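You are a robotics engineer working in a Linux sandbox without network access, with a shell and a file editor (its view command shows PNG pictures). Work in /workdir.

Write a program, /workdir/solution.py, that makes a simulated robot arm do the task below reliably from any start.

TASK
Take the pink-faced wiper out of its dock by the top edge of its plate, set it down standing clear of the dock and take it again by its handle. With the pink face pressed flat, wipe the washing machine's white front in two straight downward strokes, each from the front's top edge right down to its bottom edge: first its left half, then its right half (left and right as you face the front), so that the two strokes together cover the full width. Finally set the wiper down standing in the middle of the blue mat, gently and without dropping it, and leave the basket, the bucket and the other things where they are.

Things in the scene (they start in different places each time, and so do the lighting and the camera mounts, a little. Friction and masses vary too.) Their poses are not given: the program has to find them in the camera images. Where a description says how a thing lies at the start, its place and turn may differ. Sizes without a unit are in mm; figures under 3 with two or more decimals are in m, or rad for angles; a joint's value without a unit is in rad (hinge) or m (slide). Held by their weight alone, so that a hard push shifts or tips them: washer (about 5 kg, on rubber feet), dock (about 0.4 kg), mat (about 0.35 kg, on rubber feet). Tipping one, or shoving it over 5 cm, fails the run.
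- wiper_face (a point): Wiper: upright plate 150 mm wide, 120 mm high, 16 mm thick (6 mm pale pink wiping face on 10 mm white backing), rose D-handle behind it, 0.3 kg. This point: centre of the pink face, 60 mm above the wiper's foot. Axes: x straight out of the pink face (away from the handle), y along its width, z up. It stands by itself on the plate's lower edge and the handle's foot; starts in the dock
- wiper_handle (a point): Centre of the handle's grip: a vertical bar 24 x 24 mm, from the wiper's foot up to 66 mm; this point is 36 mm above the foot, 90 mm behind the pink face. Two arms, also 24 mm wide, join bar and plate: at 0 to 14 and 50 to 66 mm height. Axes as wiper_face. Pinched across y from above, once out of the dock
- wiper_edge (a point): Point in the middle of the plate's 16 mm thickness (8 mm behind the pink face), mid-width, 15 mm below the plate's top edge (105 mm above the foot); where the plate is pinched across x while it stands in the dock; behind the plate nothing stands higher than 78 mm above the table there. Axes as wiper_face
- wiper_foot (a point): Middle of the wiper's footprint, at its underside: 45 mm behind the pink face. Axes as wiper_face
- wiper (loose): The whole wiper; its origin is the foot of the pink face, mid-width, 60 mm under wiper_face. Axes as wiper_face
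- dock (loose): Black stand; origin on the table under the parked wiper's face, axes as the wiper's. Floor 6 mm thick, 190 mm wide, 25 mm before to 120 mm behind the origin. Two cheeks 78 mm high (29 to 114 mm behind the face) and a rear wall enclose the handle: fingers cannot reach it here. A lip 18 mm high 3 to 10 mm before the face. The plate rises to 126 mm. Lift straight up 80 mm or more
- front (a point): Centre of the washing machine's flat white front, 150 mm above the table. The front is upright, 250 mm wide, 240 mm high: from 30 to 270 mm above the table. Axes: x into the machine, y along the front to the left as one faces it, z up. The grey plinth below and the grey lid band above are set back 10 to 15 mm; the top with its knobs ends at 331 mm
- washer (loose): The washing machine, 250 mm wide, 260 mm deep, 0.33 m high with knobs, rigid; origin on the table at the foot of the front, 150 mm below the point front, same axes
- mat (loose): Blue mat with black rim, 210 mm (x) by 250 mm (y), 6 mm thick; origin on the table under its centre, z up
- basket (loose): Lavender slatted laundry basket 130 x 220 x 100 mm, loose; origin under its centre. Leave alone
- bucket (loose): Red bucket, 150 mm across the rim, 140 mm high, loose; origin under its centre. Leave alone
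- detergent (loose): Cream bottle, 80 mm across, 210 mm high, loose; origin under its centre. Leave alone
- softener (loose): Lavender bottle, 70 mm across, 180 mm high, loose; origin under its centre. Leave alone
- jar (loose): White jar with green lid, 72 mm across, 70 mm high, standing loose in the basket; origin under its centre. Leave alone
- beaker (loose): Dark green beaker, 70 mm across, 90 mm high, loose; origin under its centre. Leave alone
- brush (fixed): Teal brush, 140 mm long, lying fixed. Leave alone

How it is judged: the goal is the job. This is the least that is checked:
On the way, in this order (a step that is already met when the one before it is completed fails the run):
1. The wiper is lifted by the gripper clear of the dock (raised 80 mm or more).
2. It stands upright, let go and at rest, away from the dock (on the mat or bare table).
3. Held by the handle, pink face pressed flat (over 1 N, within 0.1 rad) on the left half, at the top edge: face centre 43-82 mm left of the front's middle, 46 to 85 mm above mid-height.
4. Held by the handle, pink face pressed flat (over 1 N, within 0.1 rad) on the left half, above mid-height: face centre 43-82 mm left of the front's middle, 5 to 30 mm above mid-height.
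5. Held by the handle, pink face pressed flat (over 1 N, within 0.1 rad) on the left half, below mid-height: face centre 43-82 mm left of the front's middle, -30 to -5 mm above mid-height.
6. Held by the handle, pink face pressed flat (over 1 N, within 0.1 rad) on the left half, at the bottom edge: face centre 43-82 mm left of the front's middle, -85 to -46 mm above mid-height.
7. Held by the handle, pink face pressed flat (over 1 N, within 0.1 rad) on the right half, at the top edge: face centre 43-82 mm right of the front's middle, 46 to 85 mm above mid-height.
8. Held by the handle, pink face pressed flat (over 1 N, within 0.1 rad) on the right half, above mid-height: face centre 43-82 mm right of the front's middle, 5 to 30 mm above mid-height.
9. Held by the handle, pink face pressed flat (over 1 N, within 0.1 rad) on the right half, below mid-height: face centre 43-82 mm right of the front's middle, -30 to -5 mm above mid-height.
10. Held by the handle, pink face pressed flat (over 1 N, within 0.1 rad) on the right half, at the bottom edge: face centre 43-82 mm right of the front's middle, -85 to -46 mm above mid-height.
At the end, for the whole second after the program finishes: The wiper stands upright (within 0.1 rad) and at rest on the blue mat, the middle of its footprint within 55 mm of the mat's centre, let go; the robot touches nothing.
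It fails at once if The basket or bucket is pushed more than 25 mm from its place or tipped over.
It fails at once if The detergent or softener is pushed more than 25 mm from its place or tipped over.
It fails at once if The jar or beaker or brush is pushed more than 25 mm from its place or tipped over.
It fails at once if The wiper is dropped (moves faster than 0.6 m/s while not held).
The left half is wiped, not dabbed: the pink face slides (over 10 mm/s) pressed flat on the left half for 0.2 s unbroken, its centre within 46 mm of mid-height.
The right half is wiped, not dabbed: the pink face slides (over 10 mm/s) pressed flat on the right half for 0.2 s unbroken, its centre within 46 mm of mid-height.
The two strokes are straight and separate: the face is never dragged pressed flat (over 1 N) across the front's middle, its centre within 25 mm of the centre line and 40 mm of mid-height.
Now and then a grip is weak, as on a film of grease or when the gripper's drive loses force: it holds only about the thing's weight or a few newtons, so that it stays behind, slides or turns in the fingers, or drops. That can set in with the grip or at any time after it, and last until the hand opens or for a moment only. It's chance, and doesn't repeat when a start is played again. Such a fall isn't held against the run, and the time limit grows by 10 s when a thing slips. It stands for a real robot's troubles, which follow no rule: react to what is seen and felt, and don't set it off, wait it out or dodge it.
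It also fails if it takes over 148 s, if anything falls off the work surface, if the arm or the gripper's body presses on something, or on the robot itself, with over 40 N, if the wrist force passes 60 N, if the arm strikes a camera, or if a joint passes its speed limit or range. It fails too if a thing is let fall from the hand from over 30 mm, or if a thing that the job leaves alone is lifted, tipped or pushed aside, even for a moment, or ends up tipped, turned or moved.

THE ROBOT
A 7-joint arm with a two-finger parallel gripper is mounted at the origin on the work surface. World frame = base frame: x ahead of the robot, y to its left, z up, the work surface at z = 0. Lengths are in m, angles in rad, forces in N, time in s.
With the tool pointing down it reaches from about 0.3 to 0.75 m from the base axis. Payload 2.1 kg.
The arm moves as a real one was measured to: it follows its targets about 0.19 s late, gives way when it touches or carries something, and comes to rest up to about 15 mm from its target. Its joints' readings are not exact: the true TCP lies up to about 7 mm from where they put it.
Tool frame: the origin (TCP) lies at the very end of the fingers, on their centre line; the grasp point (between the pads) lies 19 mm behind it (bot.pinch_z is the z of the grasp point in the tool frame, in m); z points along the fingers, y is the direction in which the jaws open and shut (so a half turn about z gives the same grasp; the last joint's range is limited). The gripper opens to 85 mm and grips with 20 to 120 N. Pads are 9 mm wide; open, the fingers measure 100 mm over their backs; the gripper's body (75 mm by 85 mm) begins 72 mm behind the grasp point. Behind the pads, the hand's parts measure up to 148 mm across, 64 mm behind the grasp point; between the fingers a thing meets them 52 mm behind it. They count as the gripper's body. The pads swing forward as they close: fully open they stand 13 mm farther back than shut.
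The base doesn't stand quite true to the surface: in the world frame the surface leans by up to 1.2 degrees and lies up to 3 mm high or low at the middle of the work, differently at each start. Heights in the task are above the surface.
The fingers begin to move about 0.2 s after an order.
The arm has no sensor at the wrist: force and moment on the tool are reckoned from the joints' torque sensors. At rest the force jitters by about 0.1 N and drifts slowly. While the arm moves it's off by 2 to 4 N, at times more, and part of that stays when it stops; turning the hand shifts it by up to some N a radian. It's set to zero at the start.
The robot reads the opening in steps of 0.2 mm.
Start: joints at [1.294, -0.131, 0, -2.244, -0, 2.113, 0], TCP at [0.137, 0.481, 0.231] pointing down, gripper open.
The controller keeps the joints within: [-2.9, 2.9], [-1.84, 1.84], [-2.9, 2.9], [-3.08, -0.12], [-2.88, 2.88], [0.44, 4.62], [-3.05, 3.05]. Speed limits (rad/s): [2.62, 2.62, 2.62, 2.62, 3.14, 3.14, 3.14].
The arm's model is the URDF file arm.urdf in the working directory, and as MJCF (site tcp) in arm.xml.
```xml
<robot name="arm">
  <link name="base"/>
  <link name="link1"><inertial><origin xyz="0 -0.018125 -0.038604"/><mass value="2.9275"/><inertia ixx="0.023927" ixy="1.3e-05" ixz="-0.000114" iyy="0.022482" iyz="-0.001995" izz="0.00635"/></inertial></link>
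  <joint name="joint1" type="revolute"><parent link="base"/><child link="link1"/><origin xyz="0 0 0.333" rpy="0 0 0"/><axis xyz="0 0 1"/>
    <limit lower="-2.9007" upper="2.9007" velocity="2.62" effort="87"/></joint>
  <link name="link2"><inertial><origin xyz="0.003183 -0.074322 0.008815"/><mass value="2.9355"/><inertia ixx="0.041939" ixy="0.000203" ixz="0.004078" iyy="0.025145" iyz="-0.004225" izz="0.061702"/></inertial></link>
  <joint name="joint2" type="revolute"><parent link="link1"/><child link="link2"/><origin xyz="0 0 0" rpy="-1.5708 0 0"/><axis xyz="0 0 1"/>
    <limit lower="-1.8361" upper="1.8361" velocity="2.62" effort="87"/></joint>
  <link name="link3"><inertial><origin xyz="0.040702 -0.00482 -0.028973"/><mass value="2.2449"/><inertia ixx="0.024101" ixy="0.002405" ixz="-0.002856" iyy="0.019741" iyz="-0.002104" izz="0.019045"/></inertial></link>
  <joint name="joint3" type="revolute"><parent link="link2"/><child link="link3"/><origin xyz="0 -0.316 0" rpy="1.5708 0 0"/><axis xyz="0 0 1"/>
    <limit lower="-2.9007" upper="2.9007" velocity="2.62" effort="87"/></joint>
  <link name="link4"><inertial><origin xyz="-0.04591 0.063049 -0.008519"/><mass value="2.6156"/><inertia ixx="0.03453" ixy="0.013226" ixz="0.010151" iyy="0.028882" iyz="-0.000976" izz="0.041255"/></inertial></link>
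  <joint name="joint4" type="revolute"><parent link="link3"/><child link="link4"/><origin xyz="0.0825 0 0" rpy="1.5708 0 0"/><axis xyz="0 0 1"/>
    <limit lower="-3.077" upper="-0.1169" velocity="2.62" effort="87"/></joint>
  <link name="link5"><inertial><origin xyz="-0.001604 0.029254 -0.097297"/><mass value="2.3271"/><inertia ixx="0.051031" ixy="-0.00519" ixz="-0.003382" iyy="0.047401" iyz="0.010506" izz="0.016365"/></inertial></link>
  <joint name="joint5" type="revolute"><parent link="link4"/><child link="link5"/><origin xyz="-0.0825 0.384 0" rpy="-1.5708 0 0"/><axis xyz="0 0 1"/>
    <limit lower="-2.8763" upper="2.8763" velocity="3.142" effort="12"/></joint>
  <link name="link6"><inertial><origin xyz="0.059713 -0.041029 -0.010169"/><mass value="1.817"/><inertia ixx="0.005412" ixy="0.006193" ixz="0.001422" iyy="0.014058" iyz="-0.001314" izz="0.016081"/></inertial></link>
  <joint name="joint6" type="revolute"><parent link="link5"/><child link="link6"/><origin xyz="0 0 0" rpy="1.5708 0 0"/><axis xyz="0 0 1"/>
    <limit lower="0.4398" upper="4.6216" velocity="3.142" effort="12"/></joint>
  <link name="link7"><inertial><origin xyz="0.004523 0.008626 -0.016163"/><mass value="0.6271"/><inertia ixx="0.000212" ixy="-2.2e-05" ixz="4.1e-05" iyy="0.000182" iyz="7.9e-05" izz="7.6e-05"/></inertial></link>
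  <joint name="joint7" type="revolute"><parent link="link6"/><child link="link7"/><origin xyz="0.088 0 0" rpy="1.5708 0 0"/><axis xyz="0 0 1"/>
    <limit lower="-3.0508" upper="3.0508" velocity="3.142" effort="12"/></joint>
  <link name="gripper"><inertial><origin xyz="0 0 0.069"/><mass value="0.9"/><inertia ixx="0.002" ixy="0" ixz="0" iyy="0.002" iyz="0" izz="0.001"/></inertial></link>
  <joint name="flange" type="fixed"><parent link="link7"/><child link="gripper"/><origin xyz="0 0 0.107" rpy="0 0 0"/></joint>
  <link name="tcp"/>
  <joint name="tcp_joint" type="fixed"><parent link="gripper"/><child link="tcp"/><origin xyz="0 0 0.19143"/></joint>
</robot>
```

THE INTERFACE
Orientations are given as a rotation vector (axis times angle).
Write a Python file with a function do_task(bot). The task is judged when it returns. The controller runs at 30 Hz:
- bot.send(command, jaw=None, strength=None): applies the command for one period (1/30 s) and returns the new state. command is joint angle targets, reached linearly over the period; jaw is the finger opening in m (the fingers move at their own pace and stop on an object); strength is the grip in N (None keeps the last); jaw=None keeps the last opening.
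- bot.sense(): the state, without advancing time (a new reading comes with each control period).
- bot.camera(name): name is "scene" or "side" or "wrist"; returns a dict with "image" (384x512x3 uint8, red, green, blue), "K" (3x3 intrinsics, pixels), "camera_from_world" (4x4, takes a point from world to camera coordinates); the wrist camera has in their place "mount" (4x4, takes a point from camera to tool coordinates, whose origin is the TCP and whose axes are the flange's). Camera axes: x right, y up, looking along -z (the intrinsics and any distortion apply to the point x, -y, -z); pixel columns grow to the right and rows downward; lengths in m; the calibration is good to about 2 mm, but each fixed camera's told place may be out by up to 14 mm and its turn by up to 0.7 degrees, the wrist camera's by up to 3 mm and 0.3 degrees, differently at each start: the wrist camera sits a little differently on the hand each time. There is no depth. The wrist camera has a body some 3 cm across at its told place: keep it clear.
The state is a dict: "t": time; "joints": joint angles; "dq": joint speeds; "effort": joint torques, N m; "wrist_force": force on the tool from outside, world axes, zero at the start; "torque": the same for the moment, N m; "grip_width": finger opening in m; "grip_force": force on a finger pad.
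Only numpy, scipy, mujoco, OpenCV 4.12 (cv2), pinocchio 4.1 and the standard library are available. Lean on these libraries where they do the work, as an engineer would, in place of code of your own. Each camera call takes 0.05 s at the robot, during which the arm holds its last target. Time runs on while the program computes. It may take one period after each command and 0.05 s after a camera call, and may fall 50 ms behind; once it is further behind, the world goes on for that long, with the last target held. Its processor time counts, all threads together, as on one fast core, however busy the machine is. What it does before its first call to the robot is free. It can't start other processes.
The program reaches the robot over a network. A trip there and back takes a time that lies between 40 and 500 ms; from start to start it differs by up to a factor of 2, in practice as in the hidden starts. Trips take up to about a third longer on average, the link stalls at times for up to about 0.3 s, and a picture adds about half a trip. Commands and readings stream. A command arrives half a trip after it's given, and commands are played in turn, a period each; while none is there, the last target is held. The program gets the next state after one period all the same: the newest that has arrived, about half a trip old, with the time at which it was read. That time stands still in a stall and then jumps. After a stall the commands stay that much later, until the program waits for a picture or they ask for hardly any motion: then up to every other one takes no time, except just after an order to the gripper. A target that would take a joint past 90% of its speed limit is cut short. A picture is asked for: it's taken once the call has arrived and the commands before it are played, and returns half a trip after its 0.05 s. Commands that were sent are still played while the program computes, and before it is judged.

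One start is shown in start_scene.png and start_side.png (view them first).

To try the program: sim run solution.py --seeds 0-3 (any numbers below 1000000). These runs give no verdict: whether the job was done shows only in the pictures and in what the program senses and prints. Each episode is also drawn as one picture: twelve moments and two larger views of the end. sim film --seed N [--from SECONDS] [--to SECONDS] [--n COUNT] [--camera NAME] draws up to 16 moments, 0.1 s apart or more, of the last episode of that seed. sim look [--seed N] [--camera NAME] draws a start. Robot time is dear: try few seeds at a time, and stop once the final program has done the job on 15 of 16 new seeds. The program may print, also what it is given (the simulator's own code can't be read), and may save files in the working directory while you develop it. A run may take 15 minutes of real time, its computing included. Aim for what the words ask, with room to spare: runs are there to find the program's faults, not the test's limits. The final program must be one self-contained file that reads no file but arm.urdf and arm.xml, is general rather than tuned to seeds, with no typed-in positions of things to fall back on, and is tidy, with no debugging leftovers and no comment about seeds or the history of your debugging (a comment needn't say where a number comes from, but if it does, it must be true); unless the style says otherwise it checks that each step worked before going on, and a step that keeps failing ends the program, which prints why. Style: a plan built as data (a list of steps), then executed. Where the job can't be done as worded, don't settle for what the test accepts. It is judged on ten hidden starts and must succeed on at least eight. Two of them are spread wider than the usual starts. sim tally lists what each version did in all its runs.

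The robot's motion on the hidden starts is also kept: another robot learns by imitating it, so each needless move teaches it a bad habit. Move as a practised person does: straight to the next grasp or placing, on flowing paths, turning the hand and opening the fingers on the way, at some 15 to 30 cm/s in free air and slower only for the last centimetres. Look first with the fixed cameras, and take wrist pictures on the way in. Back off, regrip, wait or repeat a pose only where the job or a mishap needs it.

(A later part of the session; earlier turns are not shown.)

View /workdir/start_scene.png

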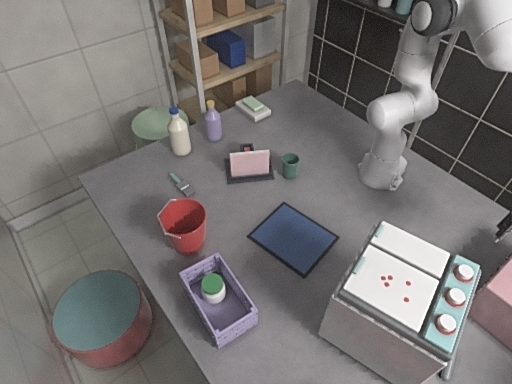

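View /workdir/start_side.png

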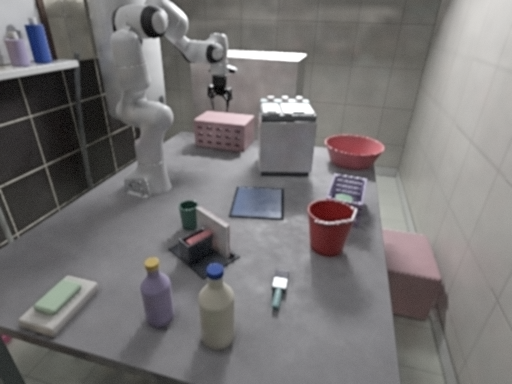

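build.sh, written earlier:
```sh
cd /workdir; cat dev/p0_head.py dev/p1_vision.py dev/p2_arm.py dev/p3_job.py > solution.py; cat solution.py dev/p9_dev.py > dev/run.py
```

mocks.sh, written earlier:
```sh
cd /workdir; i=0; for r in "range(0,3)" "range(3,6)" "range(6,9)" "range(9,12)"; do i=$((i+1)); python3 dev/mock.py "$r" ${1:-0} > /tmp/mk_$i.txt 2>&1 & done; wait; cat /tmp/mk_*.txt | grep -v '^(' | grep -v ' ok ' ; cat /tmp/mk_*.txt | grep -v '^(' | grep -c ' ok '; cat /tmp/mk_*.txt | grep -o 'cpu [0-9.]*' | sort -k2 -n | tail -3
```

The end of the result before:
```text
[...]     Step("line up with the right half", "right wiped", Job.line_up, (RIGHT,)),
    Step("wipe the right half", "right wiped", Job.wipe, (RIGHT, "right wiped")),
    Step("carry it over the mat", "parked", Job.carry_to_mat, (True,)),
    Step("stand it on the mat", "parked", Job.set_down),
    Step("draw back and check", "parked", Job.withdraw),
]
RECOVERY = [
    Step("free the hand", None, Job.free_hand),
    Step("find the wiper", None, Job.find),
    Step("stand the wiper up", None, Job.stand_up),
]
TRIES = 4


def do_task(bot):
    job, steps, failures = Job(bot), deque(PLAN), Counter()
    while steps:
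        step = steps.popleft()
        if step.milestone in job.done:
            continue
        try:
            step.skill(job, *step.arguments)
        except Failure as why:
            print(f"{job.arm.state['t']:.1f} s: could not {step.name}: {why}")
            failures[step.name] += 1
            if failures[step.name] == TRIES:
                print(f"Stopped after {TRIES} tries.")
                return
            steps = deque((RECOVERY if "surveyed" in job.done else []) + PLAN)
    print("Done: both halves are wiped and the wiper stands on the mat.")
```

```bash
cd /workdir && python3 - <<'E'
import sys; sys.path.insert(0,'dev'); from ed import *
sub('dev/p3_job.py',[
('''        return DOCK.distance(apply(inverse(self.world[DOCK]) @ self.wiper, WIPER_POINTS)).min() < 0.012
''','''        points = apply(inverse(self.world[DOCK]) @ self.wiper, WIPER_POINTS)
        return DOCK.distance(points).min() < 0.012
'''),
('''        step = 0.012 if final else 0.035
        options = self.places(STANDING, spread(0.9, 0.3), [0 * X, step * X, -step * X, step * Y, -step * Y])
''','''        offsets = np.array([0 * X, X, -X, Y, -Y]) * (0.012 if final else 0.035)
        options = self.places(STANDING, spread(0.9, 0.3), offsets)
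'''),
('''        self.untouched, self.lost = True, False
''','''        self.untouched = True  # it still stands in the dock as at the start
        self.lost = False  # it has to be searched for
'''),
('''        if force[:end].min() < 1.5 or np.abs(np.abs(y[:end]) - 0.0625).max() > 0.0125:
            raise Failure("the face did not stay pressed and in line")
        self.done.add(milestone)
''','''        offset, force = np.abs(y[:end]), force[:end]
        if force.min() < 1.5 or offset.min() < 0.050 or offset.max() > 0.075:
            raise Failure("the face did not stay pressed and in line")
        self.done.add(milestone)
        print(f"{milestone}: {1000 * offset.min():.0f} to {1000 * offset.max():.0f} mm off the "
              f"middle, {force.min():.0f} to {force.max():.0f} N")
'''),
('''        if not self.parked():
            raise Failure("the wiper does not stand in the middle of the mat")

    def parked(self):
        foot = apply(inverse(self.world[MAT]) @ self.wiper, FOOT)
        return self.stands() and norm(foot[:2]) < 0.03
''','''        if not self.parked():
            raise Failure("the wiper does not stand in the middle of the mat")
        print(f"parked: {1000 * self.off_centre():.0f} mm from the middle of the mat")
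'''),
('''    def at_dock(self):''','''    def off_centre(self):
        return norm(apply(inverse(self.world[MAT]) @ self.wiper, FOOT)[:2])

    def parked(self):
        return self.stands() and self.off_centre() < 0.03

    def at_dock(self):'''),
('''        """Places on the mat, and the cost from each, and from each rescue grip, to a wiper
        that stands with its handle free."""''','''        """Costs of getting the wiper to stand with its handle free, by regrasps on the mat.

        Returns a list of (rest, place, cost from there) and the cost from each rescue grip."""'''),
])
E
sh dev/build.sh; sed -n 915,922p solution.py
```

```text
       for height, lean in ((0.101, 0.75), (0.101, 1.0), (0.080, 1.57), (0.019, 2.3), (0.015, np.pi))])

LOOK_DISTANCE = 0.09
# Spheres (x, y, z, radius) that cover the forearm's links.
LINK_SPHERES = {"link6": np.array([(88, 30, 0, 55), (88, -20, 0, 52), (0, 0, 10, 58)]) / 1000,
                "link5": np.array([(0, 75, 0, 60), (0, 75, -90, 48), (0, 45, -150, 55),
                                   (0, 0, -225, 63)]) / 1000,
                "link4": np.array([(0, 0, 0, 85), (-82, 95, 0, 68)]) / 1000}
```

```bash
cd /workdir && python3 - <<'E'
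import sys; sys.path.insert(0,'dev'); from ed import *
between('dev/p3_job.py','RESCUE_GRIPS = ','LOOK_DISTANCE = ','''# Grips all round the handle and the plate's rim, for a wiper that has fallen over.
RESCUE_GRIPS = EDGE_GRIPS + either_way(
    [handle_grip(lean, 0.036) for lean in (0.1, 0.38, 0.65, 0.85, 1.05, 1.3, 1.57, 2, 2.63, 3.4)]
    + [plate_grip(side * 0.056, height, side * lean) for side in (-1, 1) for height, lean in
       ((0.101, 0.75), (0.101, 1.0), (0.080, 1.57), (0.019, 2.3), (0.015, np.pi))])

''')
E
sh dev/build.sh; awk 'length>100' solution.py; python3 dev/t5.py | grep -v place | cut -c1-150 | head -60; sh dev/mocks.sh 1
```

```text
0 1.22 [-0.0005 -0.0001  0.0127  0.6252  0.2253  1.9274  0.5901 -0.1159  2.8264  0.4282 -0.2955  1.1005] 5 [0.0007    inf]
    bottom gaps 0.0625 0.048 0.054 0.157
    bottom gaps -0.0625 0.04 0.058 0.079
1 1.13 [ 0.0004  0.0163  0.0037  0.4203  0.1561  1.456   0.5236 -0.0291  2.9237  0.4098 -0.3766  1.4238] 5 [0.012  0.1903]
    bottom gaps 0.0625 0.048 0.054 0.27
    bottom gaps -0.0625 0.048 0.056 0.145
2 1.04 [-0.0003  0.0151 -0.0047  0.3943  0.2655  1.4986  0.4333 -0.0379  2.9249  0.6044 -0.2612  0.7756] 5 [0.7634 0.993 ]
    bottom gaps 0.0625 0.048 0.057 0.341
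    bottom gaps -0.0625 0.048 0.059 0.261
3 1.19 [-0.0006 -0.0014 -0.0126  0.5173  0.1512  1.7465  0.5726 -0.0549  0.565   0.4374 -0.2764  0.8666] 5 [0.0005    inf]
    bottom gaps 0.0625 0.048 0.052 0.201
    bottom gaps -0.0625 0.048 0.055 0.08
4 1.01 [ 0.0003  0.0001  0.0099  0.6227  0.1452  1.4949  0.606  -0.128   2.6753  0.3947 -0.2742  0.881 ] 5 [0.0003    inf]
    3.80s cpu 0.06 [(240, 254, 214), (348, -33, 199), (391, -280, 184)]
    2.31s cpu 0.04 [(391, -280, 219), (463, -218, 208), (537, -154, 177), (610, -91, 127)]
    2.20s cpu 0.04 [(610, -91, 142), (607, -127, 153), (605, -164, 145), (602, -199, 117)]
    1.76s cpu 0.04 [(603, -166, 63), (587, -100, 102), (570, -32, 142), (553, 34, 180), (555, 50, 188)]
    bottom gaps 0.0625 0.048 0.059 0.148
    1.61s cpu 0.03 [(552, 32, 52), (594, 30, 94), (636, 27, 137), (678, 25, 179), (679, 41, 187)]
    bottom gaps -0.0625 0.048 0.064 0.023
    1.52s cpu 0.03 [(677, 23, 51), (652, -40, 57), (628, -104, 62), (603, -166, 68)]
5 1.05 [ 0.0002  0.0106  0.0008  0.4761  0.2732  1.5962  0.4841  0.0442  0.3997  0.5658 -0.4108  0.762 ] 5 [0.0009    inf]
    bottom gaps 0.0625 0.048 0.058 0.31
    bottom gaps -0.0625 0.048 0.061 0.214
6 1.17 [ 0.0004  0.0042  0.0012  0.5839  0.1095  1.6453  0.6064 -0.0735  0.4246  0.5618 -0.3536  1.0332] 5 [0.0001    inf]
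    bottom gaps 0.0625 0.048 0.054 0.142
    bottom gaps -0.0625 0.048 0.057 0.036
7 1.16 [ 0.0003  0.0152 -0.008   0.5666  0.1497  1.5633  0.427  -0.0973  2.7666  0.4603 -0.3765  1.5216] 5 [0.0139 0.1829]
    bottom gaps 0.0625 0.048 0.055 0.164
    bottom gaps -0.0625 0.048 0.059 0.053
8 1.12 [-0.0003 -0.0057  0.0007  0.4568  0.1471  1.8406  0.5241 -0.0597  0.0697  0.5458 -0.3274  1.0727] 5 [0.0001    inf]
    bottom gaps 0.0625 0.048 0.051 0.247
    bottom gaps -0.0625 0.048 0.053 0.183
9 1.05 [-0.0005  0.0013  0.0103  0.5709  0.1461  1.8406  0.4806 -0.024   0.2531  0.5723 -0.2882  1.6115] 5 [0.0081 0.207 ]
    4.12s cpu 0.06 [(277, 224, 213), (428, -40, 197), (575, -296, 181)]
    2.43s cpu 0.05 [(574, -296, 216), (540, -195, 206), (505, -90, 176), (472, 12, 127)]
    2.20s cpu 0.04 [(472, 12, 142), (482, -23, 154), (491, -58, 145), (501, -93, 117)]
    1.43s cpu 0.03 [(491, -61, 63), (508, -35, 102), (526, -8, 141), (543, 17, 180), (539, 33, 188)]
    bottom gaps 0.0625 0.048 0.052 0.113
    1.61s cpu 0.05 [(543, 16, 52), (581, 27, 114), (620, 38, 157), (658, 49, 179), (653, 64, 187)]
    bottom gaps -0.056 0.011 0.057 0.037
    1.51s cpu 0.03 [(657, 47, 55), (602, 12, 59), (546, -25, 64), (491, -61, 68)]
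10 1.08 [ 0.0003  0.0129  0.0071  0.515   0.1917  1.5191  0.6088 -0.1548  0.2766  0.526  -0.3827  1.5348] 5 [0.0115 0.192 ]
    bottom gaps 0.0625 0.048 0.056 0.211
    bottom gaps -0.0625 0.048 0.06 0.087
11 1.00 [-0.0001 -0.0066 -0.0034  0.4568  0.0912  1.4728  0.578  -0.0959  0.4201  0.5331 -0.4503  0.8478] 5 [0.0001    inf]
    bottom gaps 0.0625 0.048 0.053 0.182
    bottom gaps -0.0625 0.048 0.055 0.164
0 4 front the wiper lies where the hand cannot take it [] 1s cpu 0.4 [-0.0949 -0.0351]
2 4 front the wiper lies where the hand cannot take it [] 1s cpu 0.3 [-0.1556  0.0306]
3 4 front the wiper lies where the hand cannot take it [] 1s cpu 0.3 [-0.095  -0.0352]
4 4 front the wiper lies where the hand cannot take it [] 1s cpu 0.4 [-0.1732  0.0484]
5 4 front the wiper lies where the hand cannot take it [] 1s cpu 0.3 [-0.1075 -0.0407]
6 4 front the wiper lies where the hand cannot take it [] 1s cpu 0.4 [-0.0949 -0.0351]
6 4 dock the wiper lies where the hand cannot take it [] 1s cpu 0.4 [-0.1879 -0.0079]
7 4 front the wiper lies where the hand cannot take it [] 1s cpu 0.5 [-0.1731  0.0483]
8 4 front the wiper lies where the hand cannot take it [] 1s cpu 0.3 [-0.1076 -0.0407]
9 4 front the wiper lies where the hand cannot take it [] 1s cpu 0.4 [-0.1127  0.0443]
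10 4 front the wiper lies where the hand cannot take it [] 1s cpu 0.4 [-0.1616 -0.0788]
11 4 front the wiper lies where the hand cannot take it [] 1s cpu 0.3 [-0.1912  0.0521]
108
cpu 22.1
cpu 22.4
cpu 23.4
```

```bash
cd /workdir && sim run solution.py --seeds 100-103
```

```text
seed 100: ran (35.13 s, 0.17 s of it while the program computed)
  peaks (forces smoothed over 0.04 s; joint_speed as a share of its limit): {'wrist_N': 10.56, 'joint_speed': 0.34}
  printed:
    left wiped: 61 to 64 mm off the middle, 5 to 9 N
    right wiped: 61 to 63 mm off the middle, 5 to 9 N
    parked: 4 mm from the middle of the mat
    Done: both halves are wiped and the wiper stands on the mat.
seed 101: ran (37.47 s, 0.42 s of it while the program computed)
  peaks (forces smoothed over 0.04 s; joint_speed as a share of its limit): {'wrist_N': 10.4, 'joint_speed': 0.42}
  printed:
    left wiped: 62 to 63 mm off the middle, 6 to 9 N
    right wiped: 61 to 64 mm off the middle, 5 to 11 N
    parked: 3 mm from the middle of the mat
    Done: both halves are wiped and the wiper stands on the mat.
seed 102: ran (37.72 s, 0.33 s of it while the program computed)
  peaks (forces smoothed over 0.04 s; joint_speed as a share of its limit): {'wrist_N': 9.59, 'joint_speed': 0.4}
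  printed:
    left wiped: 61 to 64 mm off the middle, 5 to 11 N
    right wiped: 61 to 63 mm off the middle, 5 to 8 N
    parked: 1 mm from the middle of the mat
    Done: both halves are wiped and the wiper stands on the mat.
seed 103: ran (37.43 s, 0.47 s of it while the program computed)
  peaks (forces smoothed over 0.04 s; joint_speed as a share of its limit): {'wrist_N': 11.19, 'joint_speed': 0.48}
  printed:
    left wiped: 63 to 63 mm off the middle, 5 to 11 N
    right wiped: 54 to 56 mm off the middle, 6 to 11 N
    parked: 5 mm from the middle of the mat
    Done: both halves are wiped and the wiper stands on the mat.
seed 100 drawn, picture: /workdir/pics/film_29_100.png
seed 101 drawn, picture: /workdir/pics/film_29_101.png
seed 102 drawn, picture: /workdir/pics/film_29_102.png
seed 103 drawn, picture: /workdir/pics/film_29_103.png
4 run
```

View /workdir/pics/film_29_103.png

```bash
cd /workdir && sim film --seed 101 --from 20 --to 32 --n 16 --camera side; sim film --seed 103 --from 22 --to 33 --n 16 --camera wrist; sim tally | tail -2
```

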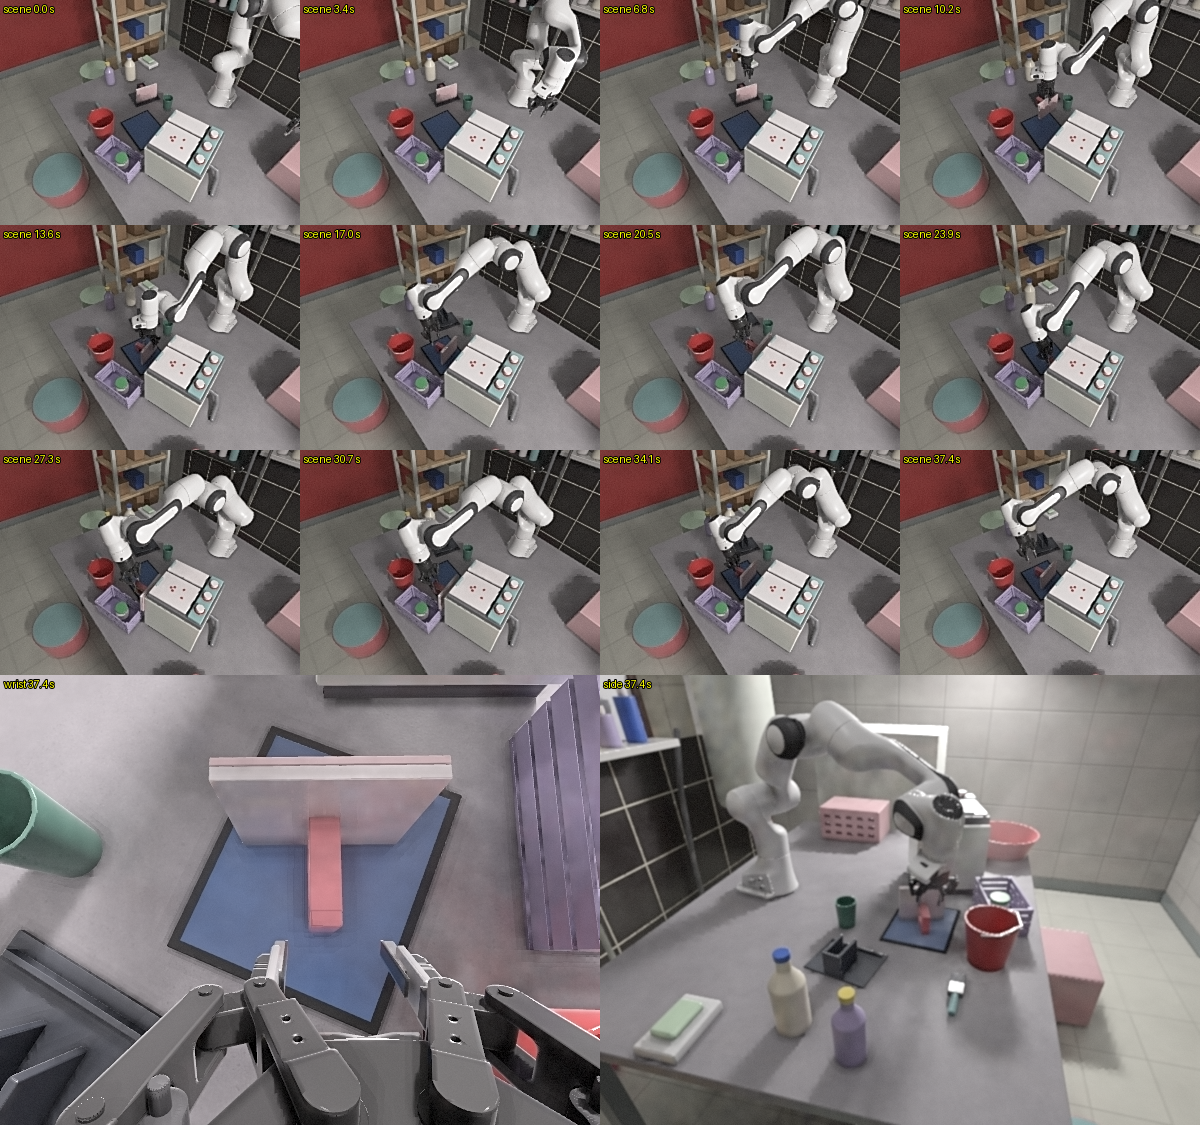

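```text
picture: /workdir/pics/part_3_101.png
picture: /workdir/pics/part_4_103.png
version 9, dev/fault.py: 1 runs, on seeds 4; peak wrist force 10 N, highest fall 97 mm, largest shift of a thing to be left alone 0 mm
version 10, solution.py as it stands: 4 runs, on seeds 100-103; peak wrist force 11 N, highest fall 0 mm, largest shift of a thing to be left alone 1 mm
```

View /workdir/pics/part_4_103.png

View /workdir/pics/part_3_101.png

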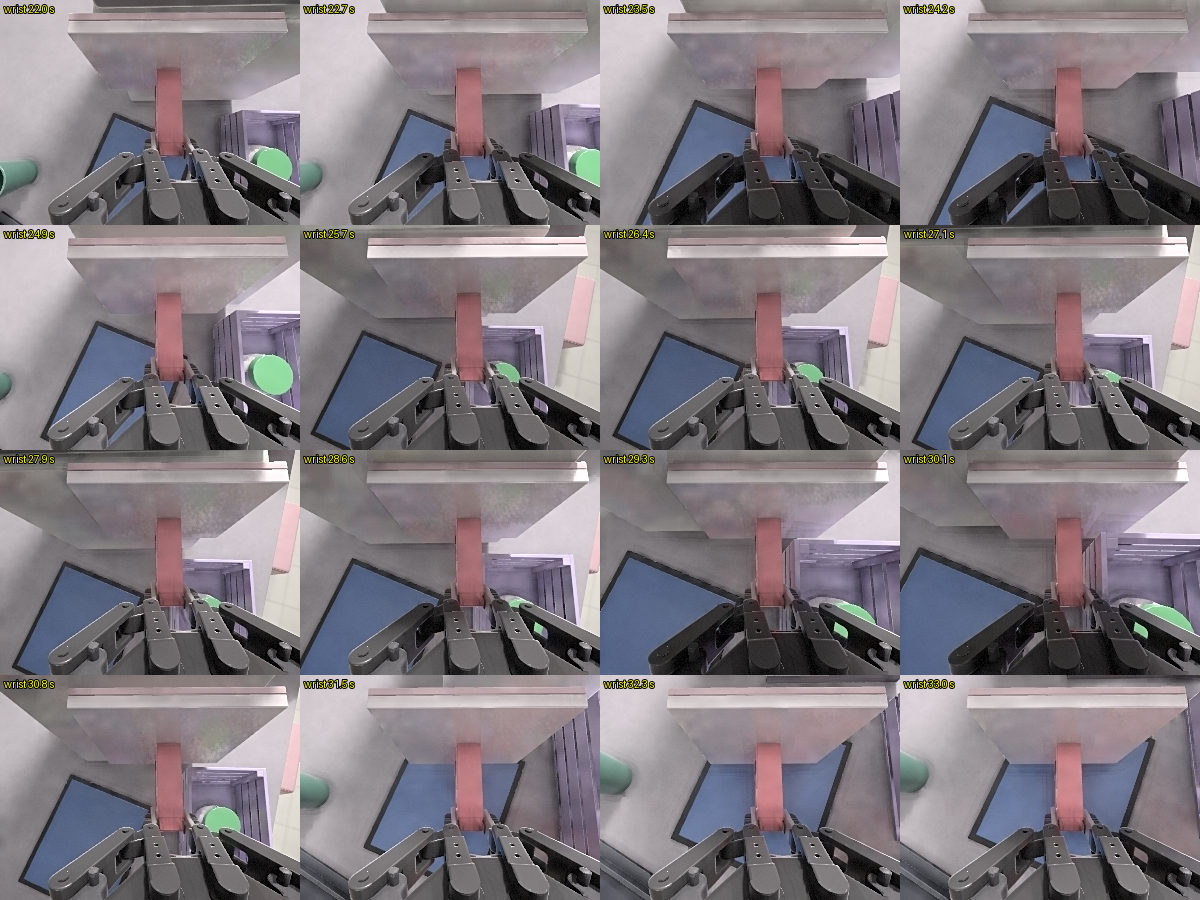

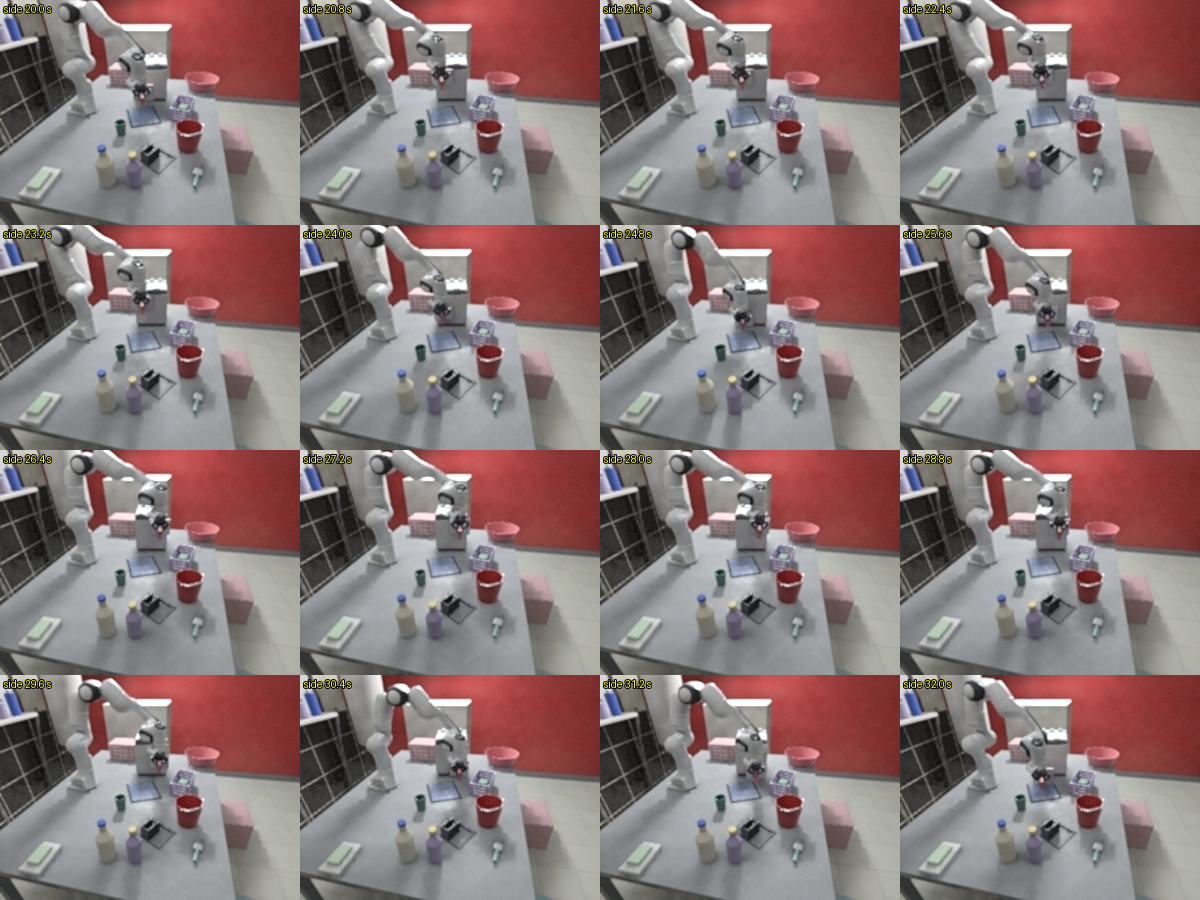

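```bash
cd /workdir && time sim look --seed 103 --camera scene; sim look --seed 103 --camera side; sim look --seed 9 --camera scene; ls -la pics | tail -30 | grep -i look; python3 - <<'E'
import sys; sys.path.insert(0,'dev'); from lib import *
import glob
for f in glob.glob('pics/*look*')+glob.glob('pics/start*'): print(f,cv2.imread(f).shape)
for s in range(12):
    d=load(f's{s}'); T=inverse(np.array(d['scene']['camera_from_world'])); print(T[:3,3],pinocchio.log3(T[:3,:3]),np.array(d['scene']['K'])[0])
E
```

```text
picture: /workdir/pics/look_6.png
picture: /workdir/pics/look_7.png
picture: /workdir/pics/look_8.png
-rw-r--r-- 1 agent agent  297900 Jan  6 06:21 look_1.png
-rw-r--r-- 1 agent agent  299114 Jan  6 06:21 look_2.png
-rw-r--r-- 1 agent agent  305676 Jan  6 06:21 look_3.png
-rw-r--r-- 1 agent agent  301629 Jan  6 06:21 look_4.png
-rw-r--r-- 1 agent agent  245131 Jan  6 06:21 look_5.png
-rw-r--r-- 1 agent agent  301793 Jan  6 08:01 look_6.png
-rw-r--r-- 1 agent agent  245682 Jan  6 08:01 look_7.png
-rw-r--r-- 1 agent agent  295607 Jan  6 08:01 look_8.png
pics/look_5.png (384, 512, 3)
pics/look_8.png (384, 512, 3)
pics/look_4.png (384, 512, 3)
pics/look_3.png (384, 512, 3)
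pics/look_6.png (384, 512, 3)
pics/look_7.png (384, 512, 3)
pics/look_1.png (384, 512, 3)
pics/look_2.png (384, 512, 3)
[1.0153 0.4979 1.0047] [0.296  0.8902 2.3605] [353.3209   0.     259.3377]
[1.0113 0.4622 1.0302] [0.332  0.8609 2.3352] [353.3209   0.     259.3377]
[0.9773 0.4923 1.0175] [0.3123 0.8726 2.3907] [353.3209   0.     259.3377]
[0.9804 0.5021 1.0197] [0.2751 0.9118 2.3598] [353.3209   0.     259.3377]
[1.035  0.4997 1.0046] [0.3648 0.9392 2.3169] [353.3209   0.     259.3377]
[1.0273 0.4824 1.024 ] [0.3188 0.9083 2.3551] [353.3209   0.     259.3377]
[1.0295 0.5048 1.0221] [0.334  0.8973 2.3511] [353.3209   0.     259.3377]
[0.9746 0.4705 1.007 ] [0.2905 0.8708 2.3417] [353.3209   0.     259.3377]
[1.022  0.5192 1.0047] [0.3135 0.9315 2.3352] [353.3209   0.     259.3377]
[0.9909 0.5053 1.0088] [0.3254 0.8886 2.3548] [353.3209   0.     259.3377]
[1.0352 0.4866 0.9956] [0.3449 0.9053 2.3722] [353.3209   0.     259.3377]
[0.9834 0.4975 1.0197] [0.2804 0.8791 2.353 ] [353.3209   0.     259.3377]

real	0m1.190s
user	0m0.056s
sys	0m0.024s
```

```bash
cd /workdir && mkdir -p looks && for s in 4 6 9 103 $(seq 200 299); do f=$(sim look --seed $s --camera scene | awk '{print $2}'); mv $f looks/$s.png; done; cat > dev/t13.py <<'E'
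from lib import *
import glob
ds=[load(f's{s}')['scene'] for s in range(12)]; Ts=[inverse(np.array(d['camera_from_world'])) for d in ds]
T=pose(np.mean([t[:3,3] for t in Ts],0),np.mean([pinocchio.log3(t[:3,:3]) for t in Ts],0))
World.FIXED_ERROR=np.repeat([.02,.03],3); out={}
for f in sorted(glob.glob('looks/*.png'))[int(sys.argv[1])::4]:
    s=int(f[6:-4]); shot=dict(image=cv2.imread(f)[...,::-1].copy(),K=ds[0]['K'],camera_from_world=inverse(T))
    try: w=World({'scene':View(shot)})
    except Exception as e: print(s,'ERR',e); continue
    room=Room(w); B=inverse(w[WASHER])@w[BASKET] if BASKET in w.clutter else np.eye(4); g=[]
    for off,bot in STROKES[::2]:
        W=w[WASHER]@pose([0,-off,bot]-FACE); g+=[room.gaps([wiper_spheres(W)])[0][2:].min(),room.gaps([placed_spheres(W@HANDLE_GRIP.tool,SHUT_HAND)])[0][2:].min()]
    e=w[DOCK]@DOCK_SEAT@EDGE_GRIPS[0].tool; ge=room.gaps([placed_spheres(e,OPEN_HAND)])[0][3:].min()
    print(s,'%.0f %.0f %.0f %.0f edge %.0f'%tuple(np.r_[g,ge]*1e3),len(w.clutter),'basket',B[:2,3].round(3),'%.2f'%heading(B),'washer',w.x[3:6].round(2),flush=True)
    out[s]=dict(x=w.x,b={i:w[b] for i,b in enumerate(CLUTTER) if b in w.clutter})
pickle.dump(out,open(f'data/looks{sys.argv[1]}.pkl','wb'))
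E
for i in 0 1 2 3; do python3 dev/t13.py $i > /tmp/l$i.txt & done; wait; cat /tmp/l?.txt | sort -k5 -n | head -32; echo; cat /tmp/l?.txt | sort -k7 -n | head -10; grep -h ERR /tmp/l?.txt; awk '$8!=5' /tmp/l?.txt | head
```

```text
222 4 -13 10 -13 edge 106 5 basket [-0.168 -0.138] -1.65 washer [0.57 0.12 1.87]
274 0 -13 0 -13 edge 89 5 basket [-0.177 -0.086] -1.83 washer [0.65 0.14 1.84]
283 0 -13 0 -13 edge 101 5 basket [-0.052 -0.176] -0.05 washer [0.62 0.13 1.46]
103 5 -13 11 -12 edge 92 5 basket [-0.149 -0.143] -1.61 washer [0.62 0.08 1.89]
295 16 -7 22 -1 edge 99 5 basket [-0.179 -0.149] -1.65 washer [0.56 0.17 1.9 ]
290 ERR the washer is not in sight
280 18 -5 24 2 edge 138 5 basket [-0.208 -0.125] -1.91 washer [0.57 0.22 1.86]
282 11 -5 17 2 edge 98 5 basket [-0.146 -0.164] -1.44 washer [0.52 0.19 1.79]
220 23 1 29 6 edge 121 5 basket [-0.175 -0.135] -2.06 washer [0.6  0.13 1.9 ]
227 25 1 31 8 edge 112 5 basket [-0.206 -0.183] -1.37 washer [0.57 0.17 1.61]
256 30 4 36 11 edge 98 5 basket [-0.171 -0.163] -1.67 washer [0.59 0.17 1.67]
9 32 4 38 11 edge 78 5 basket [-0.188 -0.153] -1.81 washer [0.59 0.13 1.84]
271 11 6 14 13 edge 103 5 basket [-0.129 -0.184] -1.23 washer [0.59 0.15 1.58]
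265 20 11 20 18 edge 8 5 basket [-0.159 -0.168] -1.84 washer [0.6  0.12 1.82]
253 44 13 50 21 edge 57 5 basket [-0.235 -0.157] -1.78 washer [0.57 0.31 1.78]
240 21 17 21 24 edge 108 5 basket [-0.144 -0.188] -1.51 washer [0.62 0.15 1.64]
250 40 17 47 24 edge 109 5 basket [-0.173 -0.208] -1.28 washer [0.49 0.3  1.6 ]
234 47 21 54 28 edge 134 5 basket [-0.183 -0.206] -1.38 washer [0.55 0.21 1.59]
299 47 22 54 29 edge 123 5 basket [-0.178 -0.205] -1.39 washer [0.54 0.14 1.8 ]
289 27 24 28 32 edge 113 5 basket [-0.142 -0.203] -1.37 washer [0.56 0.16 1.55]
257 57 26 64 33 edge 91 5 basket [-0.222 -0.188] -1.65 washer [0.55 0.17 1.95]
229 46 34 50 41 edge 44 5 basket [-0.18 -0.19] 1.26 washer [0.62 0.13 1.58]
262 67 39 68 46 edge 115 5 basket [-0.191 -0.211] -1.56 washer [0.55 0.13 1.84]
217 62 45 68 52 edge 191 5 basket [-0.161 -0.211] -2.00 washer [0.5  0.25 1.77]
244 65 46 71 53 edge 120 5 basket [-0.162 -0.212] -2.02 washer [0.52 0.16 1.81]
201 83 46 89 54 edge 174 5 basket [-0.238 -0.21 ] -1.66 washer [0.55 0.26 1.74]
215 104 56 104 58 edge 132 5 basket [-0.321 -0.096] -1.65 washer [0.6  0.25 1.87]
202 91 52 97 59 edge 129 5 basket [-0.245 -0.233] -1.45 washer [0.53 0.24 1.78]
6 39 51 41 59 edge 90 5 basket [-0.15  -0.233] -1.40 washer [0.58 0.09 1.65]
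287 92 54 98 62 edge 97 5 basket [-0.235 -0.22 ] -1.65 washer [0.54 0.16 1.79]
223 21 55 27 63 edge 86 5 basket [-0.126 -0.231] -1.49 washer [0.56 0.15 1.59]
4 24 56 30 63 edge 130 5 basket [-0.015 -0.227] -1.53 washer [0.64 0.15 1.52]

290 ERR the washer is not in sight
265 20 11 20 18 edge 8 5 basket [-0.159 -0.168] -1.84 washer [0.6  0.12 1.82]
245 176 192 183 199 edge 19 5 basket [-0.152 -0.398] -1.33 washer [0.47 0.21 1.51]
229 46 34 50 41 edge 44 5 basket [-0.18 -0.19] 1.26 washer [0.62 0.13 1.58]
268 158 134 164 141 edge 47 5 basket [-0.227 -0.302] -1.85 washer [0.43 0.19 1.8 ]
200 222 165 228 172 edge 48 5 basket [-0.291 -0.369] -1.18 washer [0.45 0.31 1.56]
253 44 13 50 21 edge 57 5 basket [-0.235 -0.157] -1.78 washer [0.57 0.31 1.78]
219 128 96 133 103 edge 58 5 basket [-0.218 -0.255] -1.99 washer [0.46 0.11 1.96]
297 126 97 132 104 edge 58 5 basket [-0.21  -0.261] 1.17 washer [0.56 0.2  1.63]
209 132 113 136 120 edge 62 5 basket [-0.183 -0.336] -1.17 washer [0.53 0.25 1.47]
290 ERR the washer is not in sight
290 ERR the washer is not in sight
```

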